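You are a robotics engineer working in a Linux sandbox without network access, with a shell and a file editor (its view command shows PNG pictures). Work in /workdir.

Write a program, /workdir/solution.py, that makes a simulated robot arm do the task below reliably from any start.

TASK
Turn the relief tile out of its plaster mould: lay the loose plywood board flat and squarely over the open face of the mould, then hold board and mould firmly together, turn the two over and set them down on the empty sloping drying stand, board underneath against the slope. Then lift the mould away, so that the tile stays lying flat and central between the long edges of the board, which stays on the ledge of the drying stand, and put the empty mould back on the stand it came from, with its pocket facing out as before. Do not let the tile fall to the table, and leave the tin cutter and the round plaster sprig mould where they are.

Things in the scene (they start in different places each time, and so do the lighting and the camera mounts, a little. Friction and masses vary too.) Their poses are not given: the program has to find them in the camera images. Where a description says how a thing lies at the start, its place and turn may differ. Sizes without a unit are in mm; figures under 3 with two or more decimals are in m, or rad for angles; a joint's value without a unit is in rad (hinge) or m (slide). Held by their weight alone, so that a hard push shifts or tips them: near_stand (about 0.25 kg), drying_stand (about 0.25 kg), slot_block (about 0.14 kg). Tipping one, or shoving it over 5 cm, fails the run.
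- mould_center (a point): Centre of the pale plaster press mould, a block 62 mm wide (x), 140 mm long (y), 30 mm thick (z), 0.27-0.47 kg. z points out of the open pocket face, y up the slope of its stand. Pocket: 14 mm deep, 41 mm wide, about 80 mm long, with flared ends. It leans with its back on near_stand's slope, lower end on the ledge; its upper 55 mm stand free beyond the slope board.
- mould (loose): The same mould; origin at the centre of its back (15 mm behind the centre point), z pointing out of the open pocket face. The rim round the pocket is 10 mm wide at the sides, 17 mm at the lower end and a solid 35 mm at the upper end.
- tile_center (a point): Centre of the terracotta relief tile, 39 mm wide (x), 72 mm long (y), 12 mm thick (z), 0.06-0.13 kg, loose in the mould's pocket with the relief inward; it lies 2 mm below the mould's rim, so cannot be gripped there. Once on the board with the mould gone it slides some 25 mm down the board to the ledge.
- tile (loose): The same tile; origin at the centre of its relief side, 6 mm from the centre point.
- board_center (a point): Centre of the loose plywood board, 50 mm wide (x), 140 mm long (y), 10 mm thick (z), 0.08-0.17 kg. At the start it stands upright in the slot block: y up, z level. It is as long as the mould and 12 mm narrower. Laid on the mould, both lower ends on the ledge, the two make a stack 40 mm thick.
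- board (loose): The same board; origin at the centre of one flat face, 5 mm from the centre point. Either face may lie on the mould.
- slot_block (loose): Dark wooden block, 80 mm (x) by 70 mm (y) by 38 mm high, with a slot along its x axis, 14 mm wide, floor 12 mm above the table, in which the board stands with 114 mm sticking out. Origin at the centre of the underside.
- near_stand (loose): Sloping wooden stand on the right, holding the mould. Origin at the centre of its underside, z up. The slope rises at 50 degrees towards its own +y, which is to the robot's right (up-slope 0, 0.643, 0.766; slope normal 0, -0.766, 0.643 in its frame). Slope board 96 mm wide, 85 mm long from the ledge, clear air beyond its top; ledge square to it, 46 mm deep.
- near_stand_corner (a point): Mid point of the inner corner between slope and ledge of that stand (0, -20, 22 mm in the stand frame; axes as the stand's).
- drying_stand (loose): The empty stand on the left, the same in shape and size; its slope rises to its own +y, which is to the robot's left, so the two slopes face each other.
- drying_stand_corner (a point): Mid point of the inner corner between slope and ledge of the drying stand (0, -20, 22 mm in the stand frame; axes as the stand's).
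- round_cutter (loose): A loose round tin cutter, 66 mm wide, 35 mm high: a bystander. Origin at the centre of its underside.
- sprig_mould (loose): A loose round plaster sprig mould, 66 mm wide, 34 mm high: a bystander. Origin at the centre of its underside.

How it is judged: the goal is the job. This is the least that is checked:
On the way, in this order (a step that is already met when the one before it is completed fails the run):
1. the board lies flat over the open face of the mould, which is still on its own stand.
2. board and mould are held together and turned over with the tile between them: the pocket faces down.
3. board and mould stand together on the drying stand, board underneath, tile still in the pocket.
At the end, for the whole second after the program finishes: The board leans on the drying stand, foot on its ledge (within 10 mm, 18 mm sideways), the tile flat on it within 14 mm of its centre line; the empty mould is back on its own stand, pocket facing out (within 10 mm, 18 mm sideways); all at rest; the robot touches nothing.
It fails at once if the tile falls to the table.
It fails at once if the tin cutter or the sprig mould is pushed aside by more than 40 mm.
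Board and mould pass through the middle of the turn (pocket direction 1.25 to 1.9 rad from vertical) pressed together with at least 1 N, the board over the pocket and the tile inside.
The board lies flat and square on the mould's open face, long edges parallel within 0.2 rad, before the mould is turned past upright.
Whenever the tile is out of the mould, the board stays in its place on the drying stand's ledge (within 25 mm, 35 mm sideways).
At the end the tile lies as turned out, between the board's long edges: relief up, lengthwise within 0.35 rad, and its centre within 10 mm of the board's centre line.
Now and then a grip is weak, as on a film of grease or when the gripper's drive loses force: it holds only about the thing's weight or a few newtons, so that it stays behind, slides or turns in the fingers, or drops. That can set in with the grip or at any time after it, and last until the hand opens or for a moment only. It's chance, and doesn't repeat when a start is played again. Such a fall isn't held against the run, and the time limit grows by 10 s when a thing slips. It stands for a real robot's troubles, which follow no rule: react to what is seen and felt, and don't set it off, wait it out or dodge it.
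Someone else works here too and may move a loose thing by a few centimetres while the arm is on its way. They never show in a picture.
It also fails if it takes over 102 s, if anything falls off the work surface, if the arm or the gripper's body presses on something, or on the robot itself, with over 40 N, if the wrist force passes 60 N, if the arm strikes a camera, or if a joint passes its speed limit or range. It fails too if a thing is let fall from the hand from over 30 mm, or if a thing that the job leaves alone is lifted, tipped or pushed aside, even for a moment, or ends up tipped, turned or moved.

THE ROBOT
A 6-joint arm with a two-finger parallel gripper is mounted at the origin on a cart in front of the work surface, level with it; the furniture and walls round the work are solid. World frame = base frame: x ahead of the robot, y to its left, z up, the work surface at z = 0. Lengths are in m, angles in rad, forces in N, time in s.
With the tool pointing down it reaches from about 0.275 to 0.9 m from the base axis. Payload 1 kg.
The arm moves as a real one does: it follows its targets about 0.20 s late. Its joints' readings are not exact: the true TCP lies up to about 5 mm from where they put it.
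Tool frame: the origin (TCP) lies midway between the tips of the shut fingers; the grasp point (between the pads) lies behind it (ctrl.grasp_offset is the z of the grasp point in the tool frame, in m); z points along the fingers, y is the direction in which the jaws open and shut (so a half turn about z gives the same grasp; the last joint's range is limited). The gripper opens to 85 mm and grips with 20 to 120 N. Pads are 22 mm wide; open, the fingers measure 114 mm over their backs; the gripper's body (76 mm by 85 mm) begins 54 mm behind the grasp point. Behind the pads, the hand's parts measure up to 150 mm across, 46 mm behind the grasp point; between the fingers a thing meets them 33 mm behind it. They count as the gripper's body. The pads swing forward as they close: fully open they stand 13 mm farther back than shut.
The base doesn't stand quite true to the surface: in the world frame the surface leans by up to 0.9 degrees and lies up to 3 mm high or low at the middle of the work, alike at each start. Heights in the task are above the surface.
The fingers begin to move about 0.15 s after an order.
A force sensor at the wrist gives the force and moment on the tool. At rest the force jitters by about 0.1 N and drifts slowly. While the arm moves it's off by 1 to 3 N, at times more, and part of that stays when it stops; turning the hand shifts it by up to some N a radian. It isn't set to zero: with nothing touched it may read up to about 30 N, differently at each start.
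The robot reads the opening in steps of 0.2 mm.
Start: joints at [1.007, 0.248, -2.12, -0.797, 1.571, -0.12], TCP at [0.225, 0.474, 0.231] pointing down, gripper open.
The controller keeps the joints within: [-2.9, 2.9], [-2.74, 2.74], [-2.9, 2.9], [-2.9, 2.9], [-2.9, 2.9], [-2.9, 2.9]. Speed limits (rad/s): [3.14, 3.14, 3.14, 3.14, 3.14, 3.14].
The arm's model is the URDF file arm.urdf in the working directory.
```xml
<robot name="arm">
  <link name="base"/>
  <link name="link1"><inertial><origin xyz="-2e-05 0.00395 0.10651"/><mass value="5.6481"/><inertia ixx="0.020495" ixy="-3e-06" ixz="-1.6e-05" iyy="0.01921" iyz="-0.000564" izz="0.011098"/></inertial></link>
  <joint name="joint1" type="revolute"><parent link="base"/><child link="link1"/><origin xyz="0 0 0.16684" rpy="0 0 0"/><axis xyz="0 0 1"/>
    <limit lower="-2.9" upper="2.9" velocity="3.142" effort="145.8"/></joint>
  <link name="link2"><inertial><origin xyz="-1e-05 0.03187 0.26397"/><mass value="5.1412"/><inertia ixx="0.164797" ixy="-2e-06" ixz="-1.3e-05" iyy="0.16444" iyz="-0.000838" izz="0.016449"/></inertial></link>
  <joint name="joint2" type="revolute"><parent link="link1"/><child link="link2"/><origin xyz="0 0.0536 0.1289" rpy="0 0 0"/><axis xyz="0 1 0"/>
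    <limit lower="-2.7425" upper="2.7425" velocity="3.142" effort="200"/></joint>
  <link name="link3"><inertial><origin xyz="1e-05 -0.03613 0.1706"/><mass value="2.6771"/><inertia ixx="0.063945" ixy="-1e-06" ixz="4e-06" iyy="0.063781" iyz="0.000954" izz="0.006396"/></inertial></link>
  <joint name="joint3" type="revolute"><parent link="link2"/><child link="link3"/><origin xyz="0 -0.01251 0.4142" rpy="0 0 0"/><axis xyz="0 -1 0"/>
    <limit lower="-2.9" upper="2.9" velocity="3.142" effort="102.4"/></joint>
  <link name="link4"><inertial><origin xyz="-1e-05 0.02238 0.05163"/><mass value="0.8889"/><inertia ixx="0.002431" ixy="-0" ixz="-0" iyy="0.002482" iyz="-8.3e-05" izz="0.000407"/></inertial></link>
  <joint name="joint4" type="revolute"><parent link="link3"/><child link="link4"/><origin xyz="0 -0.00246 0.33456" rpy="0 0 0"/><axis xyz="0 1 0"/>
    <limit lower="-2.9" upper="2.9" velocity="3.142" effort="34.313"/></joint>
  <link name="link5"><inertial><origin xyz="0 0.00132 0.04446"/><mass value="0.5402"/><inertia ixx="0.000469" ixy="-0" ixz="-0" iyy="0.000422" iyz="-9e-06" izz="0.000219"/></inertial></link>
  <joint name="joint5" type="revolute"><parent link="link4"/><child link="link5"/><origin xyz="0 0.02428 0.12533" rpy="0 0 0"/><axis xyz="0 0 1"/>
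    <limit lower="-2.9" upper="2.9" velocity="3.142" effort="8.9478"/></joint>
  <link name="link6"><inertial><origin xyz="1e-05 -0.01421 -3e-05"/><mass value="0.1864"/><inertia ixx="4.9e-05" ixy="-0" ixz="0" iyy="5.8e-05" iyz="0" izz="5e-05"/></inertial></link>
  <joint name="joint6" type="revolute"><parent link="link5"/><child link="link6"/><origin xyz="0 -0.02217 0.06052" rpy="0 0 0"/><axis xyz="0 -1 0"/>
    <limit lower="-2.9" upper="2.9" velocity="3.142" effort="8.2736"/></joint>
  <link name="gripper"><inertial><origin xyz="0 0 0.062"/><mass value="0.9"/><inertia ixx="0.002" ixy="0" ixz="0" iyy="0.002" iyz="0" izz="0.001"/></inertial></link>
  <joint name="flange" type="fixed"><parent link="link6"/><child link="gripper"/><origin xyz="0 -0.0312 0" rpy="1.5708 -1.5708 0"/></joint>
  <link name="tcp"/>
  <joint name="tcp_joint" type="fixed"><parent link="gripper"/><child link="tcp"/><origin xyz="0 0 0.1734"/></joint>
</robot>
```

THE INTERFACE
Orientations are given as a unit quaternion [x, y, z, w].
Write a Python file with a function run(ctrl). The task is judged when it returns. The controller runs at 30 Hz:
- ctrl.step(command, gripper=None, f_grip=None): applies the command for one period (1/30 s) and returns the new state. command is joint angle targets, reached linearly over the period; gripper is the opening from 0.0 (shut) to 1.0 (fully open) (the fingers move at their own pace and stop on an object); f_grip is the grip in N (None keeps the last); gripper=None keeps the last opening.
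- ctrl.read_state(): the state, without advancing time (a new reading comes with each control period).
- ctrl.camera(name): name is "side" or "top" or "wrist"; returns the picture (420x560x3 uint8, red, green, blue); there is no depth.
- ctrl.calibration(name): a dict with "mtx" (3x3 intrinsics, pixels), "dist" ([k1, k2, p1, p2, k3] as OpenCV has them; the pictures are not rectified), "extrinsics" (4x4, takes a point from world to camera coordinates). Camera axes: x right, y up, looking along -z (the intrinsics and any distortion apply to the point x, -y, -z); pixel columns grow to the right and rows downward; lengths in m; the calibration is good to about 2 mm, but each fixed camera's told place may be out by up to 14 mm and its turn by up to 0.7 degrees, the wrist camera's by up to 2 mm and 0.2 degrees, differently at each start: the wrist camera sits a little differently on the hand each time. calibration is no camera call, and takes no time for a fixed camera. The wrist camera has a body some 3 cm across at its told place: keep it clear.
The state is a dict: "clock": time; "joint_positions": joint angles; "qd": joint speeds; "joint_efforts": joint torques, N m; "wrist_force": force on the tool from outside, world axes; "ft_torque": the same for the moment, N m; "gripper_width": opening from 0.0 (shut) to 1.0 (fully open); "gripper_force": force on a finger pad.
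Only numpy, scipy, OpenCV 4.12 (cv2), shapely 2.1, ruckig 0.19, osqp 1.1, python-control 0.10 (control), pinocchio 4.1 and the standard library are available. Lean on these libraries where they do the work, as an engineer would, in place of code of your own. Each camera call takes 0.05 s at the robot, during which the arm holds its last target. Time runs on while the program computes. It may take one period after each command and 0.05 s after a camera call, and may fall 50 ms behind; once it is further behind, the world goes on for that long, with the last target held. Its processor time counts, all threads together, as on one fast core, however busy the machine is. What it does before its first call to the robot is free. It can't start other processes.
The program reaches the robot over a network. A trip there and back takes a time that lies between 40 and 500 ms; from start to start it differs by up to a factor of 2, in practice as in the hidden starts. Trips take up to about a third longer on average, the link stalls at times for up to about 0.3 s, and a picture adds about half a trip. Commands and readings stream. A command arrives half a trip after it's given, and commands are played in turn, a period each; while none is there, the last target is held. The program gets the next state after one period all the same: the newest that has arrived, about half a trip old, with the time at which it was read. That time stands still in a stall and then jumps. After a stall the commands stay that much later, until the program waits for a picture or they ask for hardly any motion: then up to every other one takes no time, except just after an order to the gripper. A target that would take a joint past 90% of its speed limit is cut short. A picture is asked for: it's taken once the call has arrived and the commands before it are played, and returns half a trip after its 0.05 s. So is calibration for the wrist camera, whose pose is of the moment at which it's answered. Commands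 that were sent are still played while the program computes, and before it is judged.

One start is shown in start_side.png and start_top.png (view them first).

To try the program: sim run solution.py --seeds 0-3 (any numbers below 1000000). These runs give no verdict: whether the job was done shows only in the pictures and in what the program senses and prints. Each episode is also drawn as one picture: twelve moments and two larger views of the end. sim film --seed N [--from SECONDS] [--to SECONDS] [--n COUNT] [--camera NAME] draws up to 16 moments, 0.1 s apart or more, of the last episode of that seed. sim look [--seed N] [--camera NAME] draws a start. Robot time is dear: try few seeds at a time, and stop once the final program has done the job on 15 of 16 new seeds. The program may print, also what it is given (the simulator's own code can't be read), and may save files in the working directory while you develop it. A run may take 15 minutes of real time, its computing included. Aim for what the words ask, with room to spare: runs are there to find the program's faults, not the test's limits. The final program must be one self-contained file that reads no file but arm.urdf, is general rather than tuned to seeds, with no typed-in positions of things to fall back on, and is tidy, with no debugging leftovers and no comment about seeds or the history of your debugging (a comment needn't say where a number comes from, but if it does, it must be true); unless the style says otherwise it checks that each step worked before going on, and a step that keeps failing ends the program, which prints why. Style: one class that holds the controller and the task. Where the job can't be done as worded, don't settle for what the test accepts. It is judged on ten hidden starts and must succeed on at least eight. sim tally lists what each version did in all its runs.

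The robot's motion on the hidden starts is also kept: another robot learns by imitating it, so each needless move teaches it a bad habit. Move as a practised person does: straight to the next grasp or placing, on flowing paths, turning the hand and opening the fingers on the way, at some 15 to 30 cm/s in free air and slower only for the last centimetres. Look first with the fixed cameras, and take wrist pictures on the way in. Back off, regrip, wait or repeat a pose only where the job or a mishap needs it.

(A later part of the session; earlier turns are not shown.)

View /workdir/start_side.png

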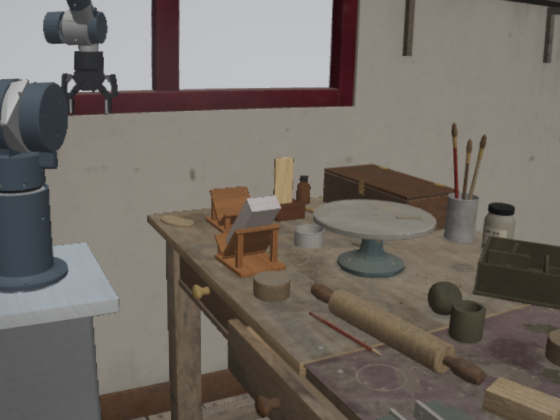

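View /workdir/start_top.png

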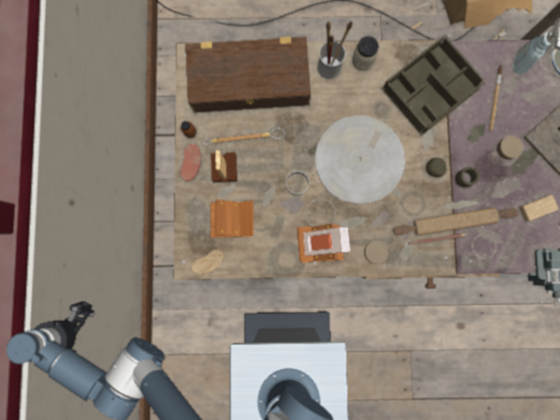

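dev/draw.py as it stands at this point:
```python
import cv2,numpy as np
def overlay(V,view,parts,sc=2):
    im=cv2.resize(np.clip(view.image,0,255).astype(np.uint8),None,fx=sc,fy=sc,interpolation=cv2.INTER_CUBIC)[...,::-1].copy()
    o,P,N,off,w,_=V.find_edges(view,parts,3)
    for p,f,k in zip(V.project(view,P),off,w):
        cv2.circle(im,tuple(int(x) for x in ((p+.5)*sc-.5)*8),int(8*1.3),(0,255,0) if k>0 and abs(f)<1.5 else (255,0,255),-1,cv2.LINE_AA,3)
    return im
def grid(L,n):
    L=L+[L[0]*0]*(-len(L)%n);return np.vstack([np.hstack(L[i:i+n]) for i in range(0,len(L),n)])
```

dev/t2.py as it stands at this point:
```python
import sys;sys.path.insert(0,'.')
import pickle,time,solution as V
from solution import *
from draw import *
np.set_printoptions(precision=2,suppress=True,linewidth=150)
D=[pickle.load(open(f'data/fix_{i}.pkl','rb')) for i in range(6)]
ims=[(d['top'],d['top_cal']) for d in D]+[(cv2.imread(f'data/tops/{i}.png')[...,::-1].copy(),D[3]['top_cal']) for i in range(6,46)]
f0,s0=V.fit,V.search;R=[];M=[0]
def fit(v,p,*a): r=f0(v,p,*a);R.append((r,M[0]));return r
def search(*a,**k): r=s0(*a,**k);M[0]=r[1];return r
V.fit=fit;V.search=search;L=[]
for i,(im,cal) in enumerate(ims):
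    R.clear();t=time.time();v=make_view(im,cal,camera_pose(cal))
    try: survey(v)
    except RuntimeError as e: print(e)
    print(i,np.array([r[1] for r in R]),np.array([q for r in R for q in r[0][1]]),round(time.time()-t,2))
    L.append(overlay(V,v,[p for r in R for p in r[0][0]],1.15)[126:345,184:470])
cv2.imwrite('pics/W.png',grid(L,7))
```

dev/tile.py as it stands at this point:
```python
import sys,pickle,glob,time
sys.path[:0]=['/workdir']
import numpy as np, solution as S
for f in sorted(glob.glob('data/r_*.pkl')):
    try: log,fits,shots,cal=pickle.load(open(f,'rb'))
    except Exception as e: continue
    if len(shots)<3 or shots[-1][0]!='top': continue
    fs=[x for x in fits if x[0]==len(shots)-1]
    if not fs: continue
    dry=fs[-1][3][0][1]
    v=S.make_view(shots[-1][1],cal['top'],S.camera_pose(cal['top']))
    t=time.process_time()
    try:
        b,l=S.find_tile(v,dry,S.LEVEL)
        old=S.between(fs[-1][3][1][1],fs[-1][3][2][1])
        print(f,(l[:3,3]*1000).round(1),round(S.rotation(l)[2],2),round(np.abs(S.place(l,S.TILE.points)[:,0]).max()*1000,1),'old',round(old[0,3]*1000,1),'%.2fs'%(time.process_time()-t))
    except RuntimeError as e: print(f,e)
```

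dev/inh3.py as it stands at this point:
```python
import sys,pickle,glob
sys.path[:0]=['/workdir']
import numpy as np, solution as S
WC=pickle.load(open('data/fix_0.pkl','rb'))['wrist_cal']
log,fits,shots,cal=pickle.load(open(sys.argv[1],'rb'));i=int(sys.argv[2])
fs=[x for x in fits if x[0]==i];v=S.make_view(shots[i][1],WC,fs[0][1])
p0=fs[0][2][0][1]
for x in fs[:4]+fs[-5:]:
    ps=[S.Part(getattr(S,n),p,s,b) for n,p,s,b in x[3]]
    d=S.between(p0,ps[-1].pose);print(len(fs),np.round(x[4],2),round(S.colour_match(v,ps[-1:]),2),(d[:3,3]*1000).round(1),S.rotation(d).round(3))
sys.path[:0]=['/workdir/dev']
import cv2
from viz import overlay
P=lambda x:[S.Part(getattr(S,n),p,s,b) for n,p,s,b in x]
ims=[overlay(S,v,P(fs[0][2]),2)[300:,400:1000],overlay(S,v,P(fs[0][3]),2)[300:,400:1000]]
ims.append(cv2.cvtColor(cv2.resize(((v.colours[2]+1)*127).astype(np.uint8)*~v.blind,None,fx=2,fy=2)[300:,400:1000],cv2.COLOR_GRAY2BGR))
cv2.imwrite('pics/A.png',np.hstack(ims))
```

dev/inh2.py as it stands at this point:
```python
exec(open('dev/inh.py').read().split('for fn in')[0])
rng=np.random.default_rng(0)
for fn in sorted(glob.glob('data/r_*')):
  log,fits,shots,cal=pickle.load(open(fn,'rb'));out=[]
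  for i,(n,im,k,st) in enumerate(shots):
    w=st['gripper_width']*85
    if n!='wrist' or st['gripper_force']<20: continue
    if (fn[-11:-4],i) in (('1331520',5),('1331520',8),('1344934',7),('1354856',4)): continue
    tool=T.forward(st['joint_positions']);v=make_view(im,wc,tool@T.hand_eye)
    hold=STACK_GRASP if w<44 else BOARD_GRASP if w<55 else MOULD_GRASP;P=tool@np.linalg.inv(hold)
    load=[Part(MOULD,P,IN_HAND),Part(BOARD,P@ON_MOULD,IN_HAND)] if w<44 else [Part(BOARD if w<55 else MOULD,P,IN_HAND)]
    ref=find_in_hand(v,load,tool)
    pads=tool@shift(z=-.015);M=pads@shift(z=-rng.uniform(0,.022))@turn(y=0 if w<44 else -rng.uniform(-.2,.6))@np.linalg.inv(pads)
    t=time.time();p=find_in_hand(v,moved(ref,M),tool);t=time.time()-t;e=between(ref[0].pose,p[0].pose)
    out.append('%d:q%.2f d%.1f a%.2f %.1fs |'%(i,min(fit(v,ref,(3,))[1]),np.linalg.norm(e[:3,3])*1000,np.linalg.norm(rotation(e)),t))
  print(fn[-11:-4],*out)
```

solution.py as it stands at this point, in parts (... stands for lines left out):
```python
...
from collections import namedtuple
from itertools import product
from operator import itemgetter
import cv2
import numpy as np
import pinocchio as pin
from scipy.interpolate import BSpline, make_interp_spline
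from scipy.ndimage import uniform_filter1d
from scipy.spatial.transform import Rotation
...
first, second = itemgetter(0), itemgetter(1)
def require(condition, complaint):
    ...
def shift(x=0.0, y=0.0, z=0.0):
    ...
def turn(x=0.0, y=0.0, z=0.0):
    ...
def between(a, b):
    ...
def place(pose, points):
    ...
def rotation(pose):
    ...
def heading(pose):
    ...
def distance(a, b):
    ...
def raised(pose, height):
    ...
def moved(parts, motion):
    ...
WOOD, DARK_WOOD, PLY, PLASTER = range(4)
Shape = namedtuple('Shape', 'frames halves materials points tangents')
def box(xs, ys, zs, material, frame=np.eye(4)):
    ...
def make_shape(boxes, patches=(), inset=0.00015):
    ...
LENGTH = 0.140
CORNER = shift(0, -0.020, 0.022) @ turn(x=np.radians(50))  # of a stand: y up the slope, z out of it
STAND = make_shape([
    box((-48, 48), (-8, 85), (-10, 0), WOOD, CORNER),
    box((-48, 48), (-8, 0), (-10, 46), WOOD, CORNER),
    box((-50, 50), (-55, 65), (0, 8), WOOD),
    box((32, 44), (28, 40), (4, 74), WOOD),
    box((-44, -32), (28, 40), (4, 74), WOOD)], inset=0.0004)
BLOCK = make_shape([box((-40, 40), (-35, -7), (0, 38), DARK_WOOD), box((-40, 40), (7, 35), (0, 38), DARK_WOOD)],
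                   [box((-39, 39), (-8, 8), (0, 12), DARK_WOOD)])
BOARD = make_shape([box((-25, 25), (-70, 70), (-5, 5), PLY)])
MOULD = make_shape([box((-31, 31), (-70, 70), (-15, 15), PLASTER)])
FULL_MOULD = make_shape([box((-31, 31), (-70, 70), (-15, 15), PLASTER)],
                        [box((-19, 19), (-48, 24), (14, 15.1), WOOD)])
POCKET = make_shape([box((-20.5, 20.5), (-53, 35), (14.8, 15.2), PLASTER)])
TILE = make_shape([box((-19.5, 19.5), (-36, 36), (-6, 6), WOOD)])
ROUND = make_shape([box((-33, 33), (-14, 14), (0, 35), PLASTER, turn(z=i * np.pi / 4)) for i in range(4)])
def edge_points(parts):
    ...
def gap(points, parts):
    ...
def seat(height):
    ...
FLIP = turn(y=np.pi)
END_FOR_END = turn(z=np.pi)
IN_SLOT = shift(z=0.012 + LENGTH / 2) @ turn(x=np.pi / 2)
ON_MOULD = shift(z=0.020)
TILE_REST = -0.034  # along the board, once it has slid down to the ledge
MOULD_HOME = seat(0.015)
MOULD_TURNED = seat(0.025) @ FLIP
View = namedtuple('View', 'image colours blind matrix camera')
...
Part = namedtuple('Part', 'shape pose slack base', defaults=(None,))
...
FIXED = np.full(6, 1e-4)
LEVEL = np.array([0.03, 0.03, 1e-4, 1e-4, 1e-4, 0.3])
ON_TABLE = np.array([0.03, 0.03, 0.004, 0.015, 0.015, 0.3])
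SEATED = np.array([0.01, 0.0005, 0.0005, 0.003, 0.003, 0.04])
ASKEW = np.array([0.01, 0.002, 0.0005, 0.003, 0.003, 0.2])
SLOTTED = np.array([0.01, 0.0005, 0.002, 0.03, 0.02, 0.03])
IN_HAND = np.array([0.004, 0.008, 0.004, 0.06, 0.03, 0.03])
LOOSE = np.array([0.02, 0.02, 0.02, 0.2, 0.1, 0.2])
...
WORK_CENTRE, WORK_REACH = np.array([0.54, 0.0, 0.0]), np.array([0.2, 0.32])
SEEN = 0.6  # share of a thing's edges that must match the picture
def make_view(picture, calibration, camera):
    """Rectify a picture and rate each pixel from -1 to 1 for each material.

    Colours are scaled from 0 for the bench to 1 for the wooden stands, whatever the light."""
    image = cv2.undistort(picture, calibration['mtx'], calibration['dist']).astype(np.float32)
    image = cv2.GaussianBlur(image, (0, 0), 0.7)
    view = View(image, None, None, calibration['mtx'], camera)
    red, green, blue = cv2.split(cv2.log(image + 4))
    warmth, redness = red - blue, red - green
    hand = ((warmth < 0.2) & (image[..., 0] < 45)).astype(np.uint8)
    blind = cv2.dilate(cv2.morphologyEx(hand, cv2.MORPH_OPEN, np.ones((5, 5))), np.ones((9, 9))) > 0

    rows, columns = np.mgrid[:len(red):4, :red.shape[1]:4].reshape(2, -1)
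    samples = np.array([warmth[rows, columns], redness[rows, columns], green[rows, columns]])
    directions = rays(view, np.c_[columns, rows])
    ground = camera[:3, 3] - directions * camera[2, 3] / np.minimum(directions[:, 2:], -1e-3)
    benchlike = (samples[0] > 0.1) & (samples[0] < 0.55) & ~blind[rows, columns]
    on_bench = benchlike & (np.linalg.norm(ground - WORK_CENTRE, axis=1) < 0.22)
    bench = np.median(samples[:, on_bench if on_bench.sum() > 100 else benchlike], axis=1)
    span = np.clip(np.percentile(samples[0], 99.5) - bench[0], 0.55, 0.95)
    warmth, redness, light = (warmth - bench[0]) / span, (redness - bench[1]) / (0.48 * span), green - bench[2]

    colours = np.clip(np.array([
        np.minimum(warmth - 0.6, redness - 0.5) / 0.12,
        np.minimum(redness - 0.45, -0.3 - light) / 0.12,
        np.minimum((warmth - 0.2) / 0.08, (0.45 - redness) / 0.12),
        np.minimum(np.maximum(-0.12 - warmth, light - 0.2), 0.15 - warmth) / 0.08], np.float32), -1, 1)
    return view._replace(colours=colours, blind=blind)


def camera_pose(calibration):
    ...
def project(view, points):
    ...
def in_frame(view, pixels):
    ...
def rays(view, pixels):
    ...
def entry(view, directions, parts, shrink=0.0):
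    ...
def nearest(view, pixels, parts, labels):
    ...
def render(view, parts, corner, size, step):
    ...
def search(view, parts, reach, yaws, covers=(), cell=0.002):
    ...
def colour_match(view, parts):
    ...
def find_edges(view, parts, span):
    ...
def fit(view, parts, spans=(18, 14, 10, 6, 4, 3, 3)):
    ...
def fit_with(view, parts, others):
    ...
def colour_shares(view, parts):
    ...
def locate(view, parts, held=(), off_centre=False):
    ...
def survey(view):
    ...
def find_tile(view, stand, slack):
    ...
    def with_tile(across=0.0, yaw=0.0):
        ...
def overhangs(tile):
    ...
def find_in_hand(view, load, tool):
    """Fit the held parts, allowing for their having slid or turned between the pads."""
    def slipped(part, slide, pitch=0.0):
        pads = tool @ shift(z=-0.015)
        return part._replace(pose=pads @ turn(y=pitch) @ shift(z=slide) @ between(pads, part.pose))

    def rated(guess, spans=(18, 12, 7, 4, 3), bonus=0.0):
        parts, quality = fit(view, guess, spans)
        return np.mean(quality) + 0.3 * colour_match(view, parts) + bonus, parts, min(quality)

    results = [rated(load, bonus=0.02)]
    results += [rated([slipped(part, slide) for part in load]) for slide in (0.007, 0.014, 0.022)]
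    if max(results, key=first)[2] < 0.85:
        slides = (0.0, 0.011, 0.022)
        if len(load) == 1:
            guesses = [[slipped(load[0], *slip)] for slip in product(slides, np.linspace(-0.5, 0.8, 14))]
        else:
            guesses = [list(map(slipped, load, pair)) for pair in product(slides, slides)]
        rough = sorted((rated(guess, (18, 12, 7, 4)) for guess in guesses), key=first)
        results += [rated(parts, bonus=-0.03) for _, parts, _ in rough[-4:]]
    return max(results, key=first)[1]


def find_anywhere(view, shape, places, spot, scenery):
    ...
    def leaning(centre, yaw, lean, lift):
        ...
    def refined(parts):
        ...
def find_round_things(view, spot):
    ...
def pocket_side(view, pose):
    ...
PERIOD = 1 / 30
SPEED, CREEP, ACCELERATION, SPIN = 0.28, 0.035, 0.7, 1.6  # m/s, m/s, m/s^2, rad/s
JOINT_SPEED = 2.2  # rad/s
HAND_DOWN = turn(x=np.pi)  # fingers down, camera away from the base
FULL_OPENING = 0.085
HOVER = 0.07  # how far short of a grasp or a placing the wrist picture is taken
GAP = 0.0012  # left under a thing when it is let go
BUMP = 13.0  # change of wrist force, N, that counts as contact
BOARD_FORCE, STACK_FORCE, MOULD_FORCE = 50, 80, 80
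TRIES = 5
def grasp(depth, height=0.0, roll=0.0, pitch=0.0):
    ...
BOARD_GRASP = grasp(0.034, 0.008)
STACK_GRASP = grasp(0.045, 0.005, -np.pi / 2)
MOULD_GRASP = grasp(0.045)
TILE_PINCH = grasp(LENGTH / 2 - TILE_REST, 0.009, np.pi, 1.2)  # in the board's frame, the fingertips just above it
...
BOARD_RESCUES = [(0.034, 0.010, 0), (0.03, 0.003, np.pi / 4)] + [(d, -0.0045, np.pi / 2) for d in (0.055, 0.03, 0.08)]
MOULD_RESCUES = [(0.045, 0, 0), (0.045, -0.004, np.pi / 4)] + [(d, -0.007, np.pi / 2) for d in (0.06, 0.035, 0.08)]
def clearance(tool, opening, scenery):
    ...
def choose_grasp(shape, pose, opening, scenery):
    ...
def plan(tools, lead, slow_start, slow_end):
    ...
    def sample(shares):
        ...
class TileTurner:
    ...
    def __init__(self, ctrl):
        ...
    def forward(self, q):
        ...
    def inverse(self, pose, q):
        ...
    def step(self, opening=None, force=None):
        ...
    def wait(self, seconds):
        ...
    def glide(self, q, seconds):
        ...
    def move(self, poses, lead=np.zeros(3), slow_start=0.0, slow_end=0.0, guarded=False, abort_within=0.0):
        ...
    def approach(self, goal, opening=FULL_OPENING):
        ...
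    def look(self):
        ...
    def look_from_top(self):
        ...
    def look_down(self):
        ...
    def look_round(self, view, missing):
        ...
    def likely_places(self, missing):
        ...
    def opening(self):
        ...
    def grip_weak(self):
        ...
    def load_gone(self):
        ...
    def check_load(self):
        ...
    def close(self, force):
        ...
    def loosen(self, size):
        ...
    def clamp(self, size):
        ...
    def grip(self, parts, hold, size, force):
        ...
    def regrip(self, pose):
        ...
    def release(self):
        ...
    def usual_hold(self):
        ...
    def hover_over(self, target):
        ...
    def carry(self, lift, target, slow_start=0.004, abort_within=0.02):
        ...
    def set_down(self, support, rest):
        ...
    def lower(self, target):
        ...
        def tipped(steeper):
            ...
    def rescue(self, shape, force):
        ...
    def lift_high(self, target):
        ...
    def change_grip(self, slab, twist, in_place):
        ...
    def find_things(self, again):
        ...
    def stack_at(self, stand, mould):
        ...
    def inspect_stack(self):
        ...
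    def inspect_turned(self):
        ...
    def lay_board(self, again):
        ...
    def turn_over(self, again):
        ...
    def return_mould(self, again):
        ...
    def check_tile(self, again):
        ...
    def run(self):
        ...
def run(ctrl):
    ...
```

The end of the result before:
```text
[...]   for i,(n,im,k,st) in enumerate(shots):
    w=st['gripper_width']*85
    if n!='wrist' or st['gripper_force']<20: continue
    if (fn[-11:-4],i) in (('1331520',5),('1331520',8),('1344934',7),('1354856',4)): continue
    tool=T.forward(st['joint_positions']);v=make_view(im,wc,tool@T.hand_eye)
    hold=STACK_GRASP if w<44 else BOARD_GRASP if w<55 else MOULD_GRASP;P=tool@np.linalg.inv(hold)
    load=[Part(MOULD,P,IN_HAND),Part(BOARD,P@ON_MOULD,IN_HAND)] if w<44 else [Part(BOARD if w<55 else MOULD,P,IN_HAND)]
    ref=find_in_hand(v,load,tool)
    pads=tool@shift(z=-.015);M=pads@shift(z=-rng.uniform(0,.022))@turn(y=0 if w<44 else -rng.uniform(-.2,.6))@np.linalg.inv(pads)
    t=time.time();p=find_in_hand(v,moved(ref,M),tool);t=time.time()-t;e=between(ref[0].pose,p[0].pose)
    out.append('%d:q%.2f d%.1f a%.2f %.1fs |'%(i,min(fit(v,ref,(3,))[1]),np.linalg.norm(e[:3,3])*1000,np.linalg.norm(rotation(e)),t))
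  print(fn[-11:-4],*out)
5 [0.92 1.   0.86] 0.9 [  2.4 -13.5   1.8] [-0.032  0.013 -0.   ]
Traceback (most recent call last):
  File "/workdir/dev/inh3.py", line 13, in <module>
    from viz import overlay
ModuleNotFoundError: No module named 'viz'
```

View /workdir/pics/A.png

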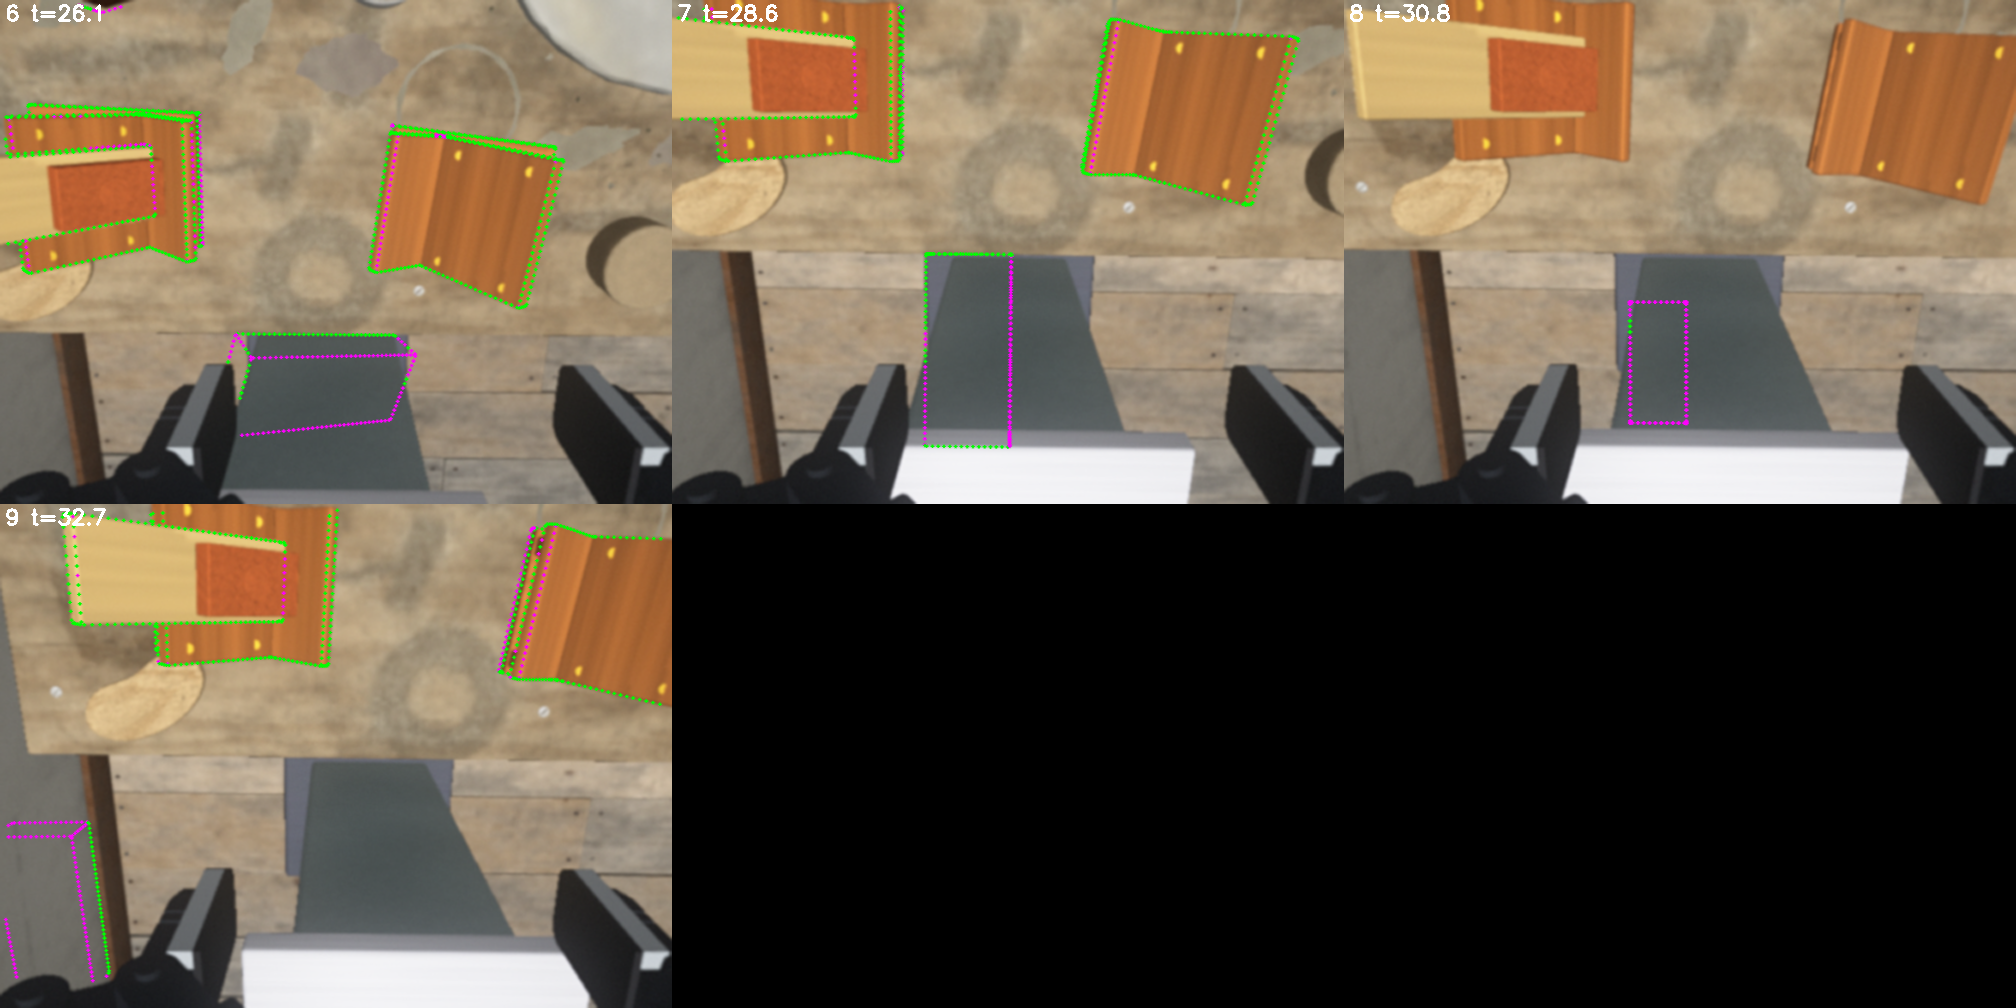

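```bash
cd /workdir && sed -i 's/from viz import/from draw import/' dev/inh3.py && python dev/inh3.py data/r_1341176.pkl 2 | tail -1
```

View /workdir/pics/A.png

```text
5 [0.92 1.   0.86] 0.9 [  2.4 -13.5   1.8] [-0.032  0.013 -0.   ]
```

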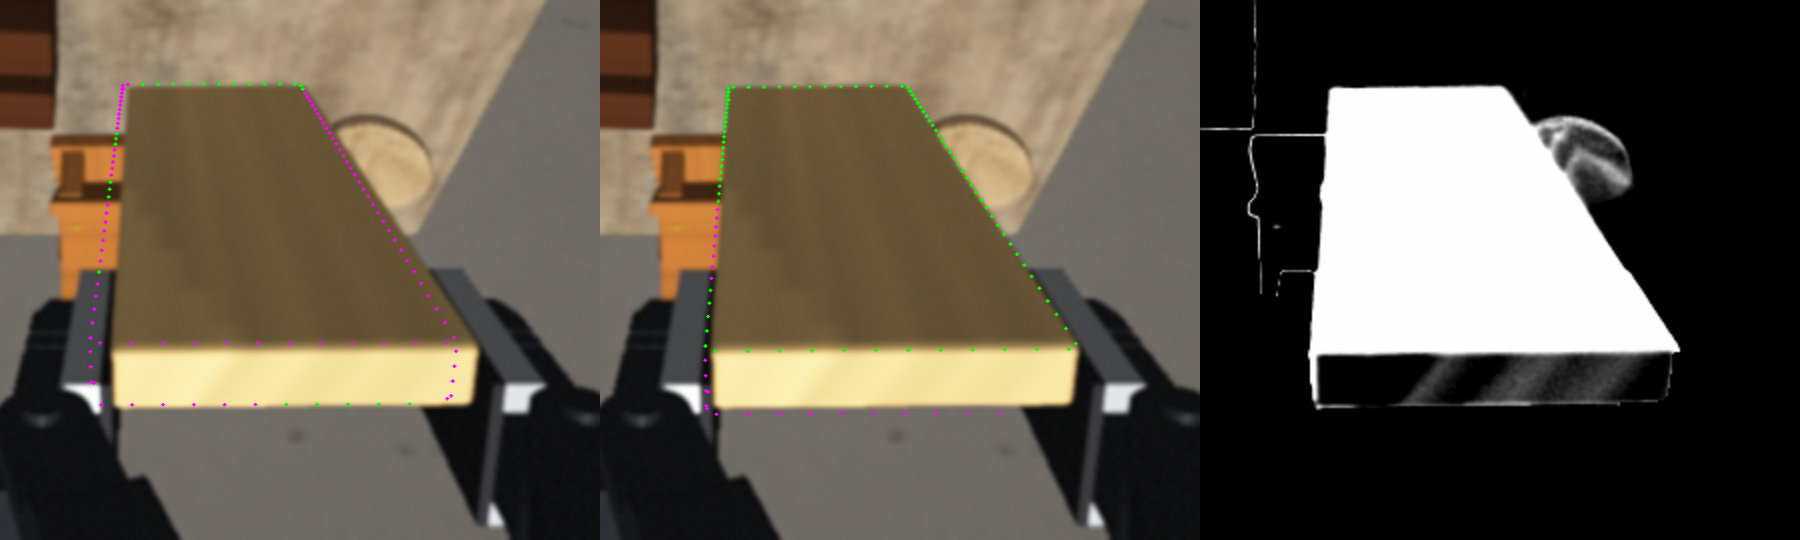

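```bash
cd /workdir && python dev/inh2.py > /tmp/before.txt; python - <<'E'
v=open('dev/vision.py').read()
a="""    results = [rated(load, bonus=0.02)]
    results += [rated([slipped(part, slide) for part in load]) for slide in (0.007, 0.014, 0.022)]
"""
b="""    results = [rated(moved(load, shift(*side * tool[:3, 1])), (12, 7, 4, 3), 0.04) for side in (-0.002, 0, 0.002)]
    if max(results, key=first)[2] < 0.9:
        results += [rated([slipped(part, slide) for part in load]) for slide in (0.007, 0.014, 0.022)]
"""
assert a in v
open('dev/vision.py','w').write(v.replace(a,b))
E
cat dev/vision.py dev/task.py > solution.py; python dev/inh2.py > /tmp/after.txt; paste -d'\n' /tmp/before.txt /tmp/after.txt
```

```text
1308710 2:q0.99 d0.1 a0.00 0.1s | 4:q0.95 d0.3 a0.00 0.1s | 6:q1.00 d0.0 a0.00 0.8s |
1308710 2:q0.99 d0.0 a0.00 0.2s | 4:q0.95 d0.2 a0.00 0.1s | 6:q1.00 d0.0 a0.00 1.3s |
1312753 2:q0.98 d0.2 a0.01 1.0s | 4:q0.93 d0.1 a0.00 0.1s | 8:q1.00 d0.1 a0.00 0.8s |
1312753 2:q0.98 d0.2 a0.01 1.3s | 4:q0.93 d0.3 a0.00 0.2s | 8:q1.00 d0.1 a0.00 1.1s |
1317210 2:q0.95 d0.0 a0.00 1.0s | 4:q0.97 d0.1 a0.00 0.1s | 6:q0.80 d0.0 a0.00 0.8s |
1317210 2:q0.96 d0.0 a0.00 1.3s | 4:q0.97 d0.0 a0.00 0.2s | 6:q0.81 d0.0 a0.00 1.2s |
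1323810 2:q1.00 d0.0 a0.00 0.9s | 4:q0.92 d0.5 a0.01 0.1s | 6:q1.00 d0.0 a0.00 0.8s |
1323810 2:q1.00 d0.1 a0.00 1.3s | 4:q0.93 d0.5 a0.01 0.2s | 6:q1.00 d0.0 a0.00 1.2s |
1330329 2:q0.87 d0.0 a0.00 0.8s | 4:q0.97 d0.3 a0.01 0.1s | 6:q0.99 d1.4 a0.01 0.8s |
1330329 2:q0.87 d0.0 a0.00 1.2s | 4:q0.96 d0.6 a0.01 0.2s | 6:q1.00 d0.3 a0.00 1.1s |
1331520 10:q0.95 d0.9 a0.01 0.1s | 12:q1.00 d0.0 a0.00 0.8s |
1331520 10:q0.95 d0.5 a0.01 0.2s | 12:q1.00 d0.0 a0.00 1.0s |
1333662 2:q0.98 d0.0 a0.00 0.8s | 4:q0.90 d0.1 a0.00 0.1s | 6:q1.00 d0.0 a0.00 0.9s |
1333662 2:q0.98 d0.0 a0.00 1.1s | 4:q0.93 d0.1 a0.00 0.2s | 6:q1.00 d0.1 a0.00 1.1s |
1334220 4:q1.00 d0.1 a0.00 0.8s | 6:q1.00 d0.5 a0.01 0.1s | 8:q1.00 d0.0 a0.00 0.9s |
1334220 4:q1.00 d0.1 a0.00 1.1s | 6:q1.00 d0.6 a0.00 0.1s | 8:q1.00 d0.0 a0.00 1.3s |
1334689 2:q0.97 d0.0 a0.00 0.1s | 4:q0.95 d0.3 a0.00 0.1s | 6:q1.00 d0.0 a0.00 0.9s |
1334689 2:q0.97 d0.0 a0.00 0.2s | 4:q0.96 d0.1 a0.00 0.2s | 6:q1.00 d0.0 a0.00 1.3s |
1341176 2:q0.82 d0.8 a0.00 0.9s | 4:q0.94 d0.2 a0.00 0.1s | 6:q0.98 d0.0 a0.00 0.9s |
1341176 2:q0.82 d0.8 a0.00 1.2s | 4:q0.94 d0.2 a0.00 0.2s | 6:q0.98 d0.0 a0.00 1.0s |
1342123 2:q0.82 d0.0 a0.00 0.8s | 4:q0.94 d0.1 a0.00 0.1s | 6:q0.99 d1.5 a0.01 1.0s |
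1342123 2:q0.80 d0.0 a0.00 1.1s | 4:q0.95 d0.1 a0.00 0.1s | 6:q0.99 d0.0 a0.00 0.8s |
1344934 9:q0.89 d0.1 a0.00 0.1s | 11:q0.97 d0.0 a0.00 1.2s |
1344934 9:q0.95 d0.1 a0.00 0.1s | 11:q0.97 d0.0 a0.00 0.9s |
1348246 2:q0.98 d0.1 a0.00 1.2s | 4:q0.91 d0.2 a0.00 0.1s | 6:q1.00 d0.0 a0.00 0.9s |
1348246 2:q1.00 d0.2 a0.00 1.0s | 4:q0.91 d0.2 a0.00 0.1s | 6:q1.00 d0.0 a0.00 0.9s |
1354856 6:q0.98 d1.5 a0.01 0.8s |
1354856 6:q1.00 d0.0 a0.00 1.3s |
1356784 2:q0.98 d0.1 a0.00 0.1s | 4:q0.96 d0.4 a0.01 0.1s | 6:q1.00 d1.2 a0.01 0.8s |
1356784 2:q0.98 d0.1 a0.00 0.2s | 4:q0.96 d0.1 a0.00 0.2s | 6:q1.00 d0.0 a0.00 1.0s |
1359910 2:q1.00 d0.1 a0.00 0.9s | 6:q0.95 d0.1 a0.00 0.1s | 8:q0.99 d0.0 a0.00 0.9s |
1359910 2:q1.00 d0.1 a0.00 1.2s | 6:q0.95 d0.2 a0.00 0.2s | 8:q0.99 d0.0 a0.00 1.1s |
1360653 2:q0.99 d0.0 a0.00 0.9s | 4:q0.96 d0.3 a0.00 0.1s | 9:q0.92 d0.0 a0.00 0.8s |
1360653 2:q0.99 d0.0 a0.00 1.0s | 4:q0.97 d7.8 a0.02 0.1s | 9:q0.92 d0.0 a0.00 1.1s |
1360751 2:q1.00 d0.5 a0.01 1.1s | 4:q0.98 d1.4 a0.00 0.2s | 6:q1.00 d0.0 a0.00 1.0s |
1360751 2:q1.00 d0.3 a0.01 1.1s | 4:q0.98 d1.4 a0.00 0.2s | 6:q1.00 d0.0 a0.00 1.2s |
1362368 2:q1.00 d0.0 a0.00 0.9s | 4:q0.97 d0.2 a0.00 0.2s | 6:q1.00 d1.3 a0.01 1.1s |
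1362368 2:q1.00 d0.0 a0.00 1.2s | 4:q0.97 d0.2 a0.00 0.2s | 6:q1.00 d0.1 a0.00 1.1s |
```

```bash
cd /workdir && cat > dev/inh4.py <<'E'
exec(open('dev/inh.py').read().split('for fn in')[0])
import solution as S
f0=S.fit
for fn in sorted(glob.glob('data/r_*')):
  log,fits,shots,cal=pickle.load(open(fn,'rb'));out=[]
  for i,(n,im,k,st) in enumerate(shots):
    w=st['gripper_width']*85
    if n!='wrist' or st['gripper_force']<20: continue
    if (fn[-11:-4],i) in (('1331520',5),('1331520',8),('1344934',7),('1354856',4)): continue
    F=[f for f in fits if f[0]==i]
    tool=T.forward(st['joint_positions']);v=make_view(im,wc,tool@T.hand_eye)
    hold=STACK_GRASP if w<44 else BOARD_GRASP if w<55 else MOULD_GRASP;P=tool@np.linalg.inv(hold)
    load=[Part(MOULD,P,IN_HAND),Part(BOARD,P@ON_MOULD,IN_HAND)] if w<44 else [Part(BOARD if w<55 else MOULD,P,IN_HAND)]
    R=[]
    def fit(view,ps,*a):
        r=f0(view,ps,*a);R.append(r);return r
    S.fit=fit;p=find_in_hand(v,load,tool);S.fit=f0
    out.append('%d: %s %s |'%(i,(between(P,p[0].pose)[:3,3]*1000).round(1),np.round([min(r[1]) for r in R[:6]],2) if 44<w<55 else ''))
    if fn[-11:-4]=='1341176' and i==2:
        for r in R[:6]: print(r[1],colour_match(v,r[0]),(between(P,r[0][0].pose)[:3,3]*1000).round(1))
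  print(fn[-11:-4],*out)
E
python dev/inh4.py
```

```text
1308710 2: [1.4 0.9 0.1] [0.92 0.97 0.99] | 4: [ 0.3 -0.4 -0.9]  | 6: [ 1.4 -0.9  1.8]  |
1312753 2: [ 1.1 -1.8  0.4] [1.   1.   0.99] | 4: [ 0.  -1.2 -0.3]  | 8: [ 0.9 -0.4  0. ]  |
1317210 2: [0.5 1.4 0.7] [0.96 0.96 0.96] | 4: [ 0.5 -1.3 -0.4]  | 6: [-1.1 -0.7 -1.5]  |
1323810 2: [-0.1  1.2  0.3] [1. 1. 1.] | 4: [ 0.6 -1.2  1.3]  | 6: [-0.5 -1.7  0.3]  |
1330329 2: [1.5 1.5 0.8] [0.87 0.87 0.87 0.81 0.8  0.82] | 4: [-0.2 -0.5 -1.2]  | 6: [1.5 0.4 1.4]  |
1331520 10: [ 1.   0.5 -1.4]  | 12: [ 1.7 -0.3  1.8]  |
1333662 2: [1.5 1.5 0.7] [0.98 0.98 0.98] | 4: [-0.6  0.1 -1.8]  | 6: [ 2.1 -0.7  1.2]  |
1334220 4: [ 0.  -0.7 -0.3] [1. 1. 1.] | 6: [ 0.2 -0.1  0.4]  | 8: [-0.2 -1.1  0.8]  |
1334689 2: [ 1.1  1.2 -0. ] [0.97 0.97 0.97] | 4: [ 0.7 -1.8 -0.5]  | 6: [ 1.1 -0.1  1.6]  |
[np.float64(0.6777463826539658)] 0.687321 [ 1.9 -6.   3.4]
[np.float64(0.7778514811973749)] 0.65209085 [ 1.9  2.4 -0.1]
[np.float64(0.7698122441450068)] 0.6564953 [2.2 1.3 0.4]
[np.float64(0.8319006879360666)] 0.89728296 [  2.2 -12.5   1.4]
[np.float64(0.8536733003885436)] 0.89876634 [  2.2 -12.8   1.5]
[np.float64(0.8382567826274836)] 0.9004669 [  2.2 -13.6   1.9]
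1341176 2: [  2.2 -12.8   1.5] [0.68 0.78 0.77 0.83 0.85 0.84] | 4: [ 2.2 -1.  -2.3]  | 6: [ 2.9 -4.6 -5.9]  |
1342123 2: [0.7 2.1 1. ] [0.93 0.91 0.91] | 4: [ 0.4 -1.5  0.3]  | 6: [ 0.7 -0.6  1.9]  |
1344934 9: [ 0.7 -1.5 -1.1]  | 11: [ 1.9 -1.6  1.3]  |
1348246 2: [1.1 1.6 0.4] [1. 1. 1.] | 4: [-0.1 -0.4 -1. ]  | 6: [ 1.4 -0.6  1.1]  |
1354856 6: [ 1.9 -1.   1.7]  |
1356784 2: [0.8 1.5 0.4] [0.93 0.97 0.99] | 4: [ 0.6 -0.7 -0.5]  | 6: [ 1.  -0.4  1.6]  |
1359910 2: [ 1.1  2.7 -0.4] [1. 1. 1.] | 6: [-0.2 -0.5 -1. ]  | 8: [1.4 0.  1.5]  |
1360653 2: [ 1.1  2.1 -0. ] [1.   0.99 1.  ] | 4: [-0.5  0.5 -0.8]  | 9: [ 1.2 -1.7 -4.1]  |
1360751 2: [1.1 1.9 0.7] [0.93 0.99 1.  ] | 4: [ 0.6 -1.9 -0.7]  | 6: [ 1.4 -1.6  1.1]  |
1362368 2: [ 1.4  1.3 -0.1] [1. 1. 1.] | 4: [-0.4  0.2 -1. ]  | 6: [ 1.1 -1.3  1. ]  |
```

```bash
cd /workdir && python dev/t2.py > /tmp/t2_before.txt 2>&1; python - <<'E'
v=open('dev/vision.py').read()
a="        np.minimum((warmth - 0.2) / 0.08, (0.45 - redness) / 0.12),\n"
b="        np.maximum(np.minimum((warmth - 0.2) / 0.08, (0.45 - redness) / 0.12), sunlit_ply),\n"
assert a in v
v=v.replace(a,b).replace("    colours = np.clip(np.array([","    sunlit_ply = np.minimum(warmth - redness - 0.12, light - 0.2) / 0.06\n    colours = np.clip(np.array([")
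a="""    if max(results, key=first)[2] < 0.9:
        results += [rated([sl"""
v=v.replace(a,"    results += [rated([sl")
open('dev/vision.py','w').write(v)
E
cat dev/vision.py dev/task.py > solution.py; python dev/inh4.py; python dev/inh2.py | grep -o 'd[0-9.]*' | sort -t d -k2 -n | tail -4; python dev/t2.py > /tmp/t2_after.txt 2>&1; diff /tmp/t2_before.txt /tmp/t2_after.txt | head -30; wc -l /tmp/t2_after.txt; python dev/tile.py | cut -c1-60; python dev/inh3.py data/r_1341176.pkl 2 >/dev/null
```

View /workdir/pics/A.png

```text
1308710 2: [1.4 0.9 0.1] [0.92 0.97 0.99 0.99 0.85 0.8 ] | 4: [ 0.3 -0.4 -0.9]  | 6: [ 1.4 -0.9  1.8]  |
1312753 2: [ 1.1 -1.8  0.4] [1.   1.   0.99 0.99 0.85 0.81] | 4: [ 0.  -1.2 -0.3]  | 8: [ 0.9 -0.4  0. ]  |
1317210 2: [0.5 1.4 0.7] [0.96 0.96 0.96 0.86 0.83 0.82] | 4: [ 0.5 -1.3 -0.4]  | 6: [-1.1 -0.7 -1.5]  |
1323810 2: [-0.1  1.2  0.3] [1.   1.   1.   1.   0.78 0.75] | 4: [ 0.6 -1.2  1.3]  | 6: [-0.5 -1.7  0.3]  |
1330329 2: [1.5 1.5 0.8] [0.87 0.87 0.87 0.81 0.8  0.82] | 4: [-0.2 -0.5 -1.2]  | 6: [1.5 0.4 1.4]  |
1331520 10: [ 1.   0.5 -1.4]  | 12: [ 1.7 -0.3  1.8]  |
1333662 2: [1.5 1.5 0.7] [0.98 0.98 0.98 0.88 0.85 0.84] | 4: [-0.6  0.1 -1.8]  | 6: [ 2.1 -0.7  1.2]  |
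1334220 4: [ 0.  -0.7 -0.3] [1.   1.   1.   1.   0.77 0.72] | 6: [ 0.2 -0.1  0.4]  | 8: [-0.2 -1.1  0.8]  |
1334689 2: [ 1.1  1.2 -0. ] [0.97 0.97 0.97 0.82 0.81 0.73] | 4: [ 0.7 -1.8 -0.5]  | 6: [ 1.1 -0.1  1.6]  |
[np.float64(0.6777463826539658)] 0.86296266 [ 1.9 -6.   3.4]
[np.float64(0.7778514811973749)] 0.8493442 [ 1.9  2.4 -0.1]
[np.float64(0.7698122441450068)] 0.8536256 [2.2 1.3 0.4]
[np.float64(0.8319006879360666)] 0.72193235 [  2.2 -12.5   1.4]
[np.float64(0.8536733003885436)] 0.7231246 [  2.2 -12.8   1.5]
[np.float64(0.8382567826274836)] 0.7244355 [  2.2 -13.6   1.9]
1341176 2: [ 1.9  2.4 -0.1] [0.68 0.78 0.77 0.83 0.85 0.84] | 4: [ 2.2 -1.  -2.3]  | 6: [ 2.9 -4.6 -5.9]  |
1342123 2: [0.7 2.1 1. ] [0.93 0.91 0.91 0.84 0.73 0.73] | 4: [ 0.4 -1.5  0.3]  | 6: [ 0.7 -0.6  1.9]  |
1344934 9: [ 0.7 -1.5 -1.1]  | 11: [ 1.9 -1.6  1.3]  |
1348246 2: [1.1 1.6 0.4] [1.   1.   1.   0.85 0.85 0.85] | 4: [-0.1 -0.4 -1. ]  | 6: [ 1.4 -0.6  1.1]  |
1354856 6: [ 1.9 -1.   1.7]  |
1356784 2: [0.8 1.5 0.4] [0.93 0.97 0.99 0.85 0.84 0.82] | 4: [ 0.6 -0.7 -0.5]  | 6: [ 1.  -0.4  1.6]  |
1359910 2: [ 1.1  2.7 -0.4] [1.   1.   1.   1.   0.79 0.77] | 6: [-0.2 -0.5 -1. ]  | 8: [1.4 0.  1.5]  |
1360653 2: [ 1.1  2.1 -0. ] [1.   0.99 1.   0.83 0.78 0.78] | 4: [-0.5  0.5 -0.8]  | 9: [ 1.2 -1.7 -4.1]  |
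1360751 2: [1.1 1.9 0.7] [0.93 0.99 1.   0.83 0.84 0.81] | 4: [ 0.6 -1.9 -0.7]  | 6: [ 1.4 -1.6  1.1]  |
1362368 2: [ 1.4  1.3 -0.1] [1.   1.   1.   1.   0.8  0.79] | 4: [-0.4  0.2 -1. ]  | 6: [ 1.1 -1.3  1. ]  |
d0.6
d0.6
d1.4
d1.6
1,46c1,46
< 0 [0.77 0.92 0.74] [0.97 0.96 0.82 0.91 0.53] 1.67
< 1 [0.68 0.89 0.72] [1.   1.   0.93 0.8  0.87] 1.3
< 2 [0.77 0.9  0.84] [0.84 0.99 0.85 0.82 1.  ] 1.01
< 3 [0.75 0.9  0.87] [1.   0.99 0.89 0.87 0.87] 1.16
< 4 [0.76 0.91 0.84] [0.97 1.   0.98 0.85 0.86] 1.1
< 5 [0.74 0.88 0.69] [0.99 1.   0.89 0.86 0.83] 1.44
< 6 [0.76 0.91 0.86] [0.97 0.99 0.82 0.93 0.81] 1.08
< 7 [0.73 0.94 0.84] [0.95 0.64 0.81 0.95 0.89] 1.42
< 8 [0.75 0.89 0.73] [0.96 0.85 0.82 0.9  0.49] 0.98
< 9 [0.75 0.9  0.84] [0.93 1.   0.86 0.94 0.82] 1.45
< 10 [0.7  0.92 0.8 ] [1.   1.   0.9  0.95 0.88] 1.04
< 11 [0.75 0.92 0.79] [0.9  0.83 0.88 1.   0.6 ] 0.98
< 12 [0.74 0.9  0.84] [0.94 1.   0.87 0.8  0.82] 0.89
< 13 [0.74 0.94 0.85] [0.91 0.92 0.9  0.98 1.  ] 1.11
< 14 [0.7  0.94 0.84] [0.87 0.75 0.79 0.97 0.79] 0.93
< 15 [0.77 0.95 0.87] [0.85 0.81 0.87 0.97 1.  ] 1.12
< 16 [0.7  0.9  0.81] [1.   0.99 0.91 0.9  0.86] 0.9
< 17 [0.69 0.94 0.86] [0.89 0.86 0.87 0.88 0.84] 1.11
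< 18 [0.74 0.92 0.82] [1.   0.99 0.92 0.93 1.  ] 0.88
< 19 [0.7  0.91 0.79] [1.   1.   0.98 0.87 0.79] 1.26
< 20 [0.66 0.94 0.84] [0.95 1.   0.92 0.95 1.  ] 0.82
< 21 [0.72 0.91 0.82] [0.98 1.   0.83 0.96 0.81] 1.38
< 22 [0.76 0.91 0.82] [0.93 0.98 0.9  0.84 1.  ] 0.99
< 23 [0.75 0.91 0.73] [0.92 1.   0.91 0.83 0.67] 0.77
< 24 [0.76 0.94 0.85] [0.89 0.94 0.88 0.98 0.82] 0.8
< 25 [0.74 0.92 0.83] [0.96 0.97 0.82 0.96 0.73] 1.08
< 26 [0.76 0.92 0.84] [0.92 0.98 0.81 0.97 1.  ] 0.82
< 27 [0.72 0.89 0.84] [0.99 1.   0.89 0.85 0.98] 1.03
< 28 [0.75 0.94 0.81] [0.91 1.   0.86 0.92 0.83] 0.79
46 /tmp/t2_after.txt
data/r_1308710.pkl [  1.6 -34.2  11. ] 0.02 21.7 old 1.3 0.8
data/r_1312753.pkl [  2.7 -34.2  11. ] 0.01 22.2 old 2.1 0.8
data/r_1317210.pkl [  1.6 -34.1  11. ] 0.01 21.4 old 9.6 1.0
data/r_1323810.pkl [  1.7 -34.1  11. ] 0.02 21.6 old 1.2 0.8
data/r_1330329.pkl [ -0.2 -34.1  11. ] 0.02 20.3 old -0.1 0.
data/r_1331520.pkl [  1. -34.  11.] 0.02 21.1 old 0.6 0.76s
data/r_1333662.pkl [  1.4 -34.1  11. ] 0.01 21.2 old 0.4 0.7
data/r_1334220.pkl [  2.3 -34.1  11. ] 0.01 22.0 old 1.7 0.8
data/r_1334689.pkl [  0.9 -34.1  11. ] 0.02 21.2 old 0.7 0.8
data/r_1341176.pkl [  1.  -34.1  11. ] 0.02 21.0 old 10.3 0.
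data/r_1342123.pkl [  0.4 -34.1  11. ] 0.02 20.6 old 0.9 0.7
data/r_1344934.pkl [ -0.2 -34.1  11. ] 0.02 20.3 old -0.3 0.
data/r_1348246.pkl [  1.2 -34.1  11. ] 0.02 21.2 old 9.7 0.7
data/r_1356784.pkl [  2.9 -34.2  11. ] 0.02 23.0 old 2.2 0.7
data/r_1359910.pkl [  1.6 -34.   11. ] 0.02 21.7 old 1.2 0.7
data/r_1360653.pkl [  2.1 -34.2  11. ] 0.02 22.3 old 1.6 0.7
data/r_1360751.pkl [  1.7 -34.1  11. ] 0.01 21.2 old 0.9 0.7
data/r_1362368.pkl [  2.8 -34.2  11. ] -0.01 22.4 old 2.1 0.
```

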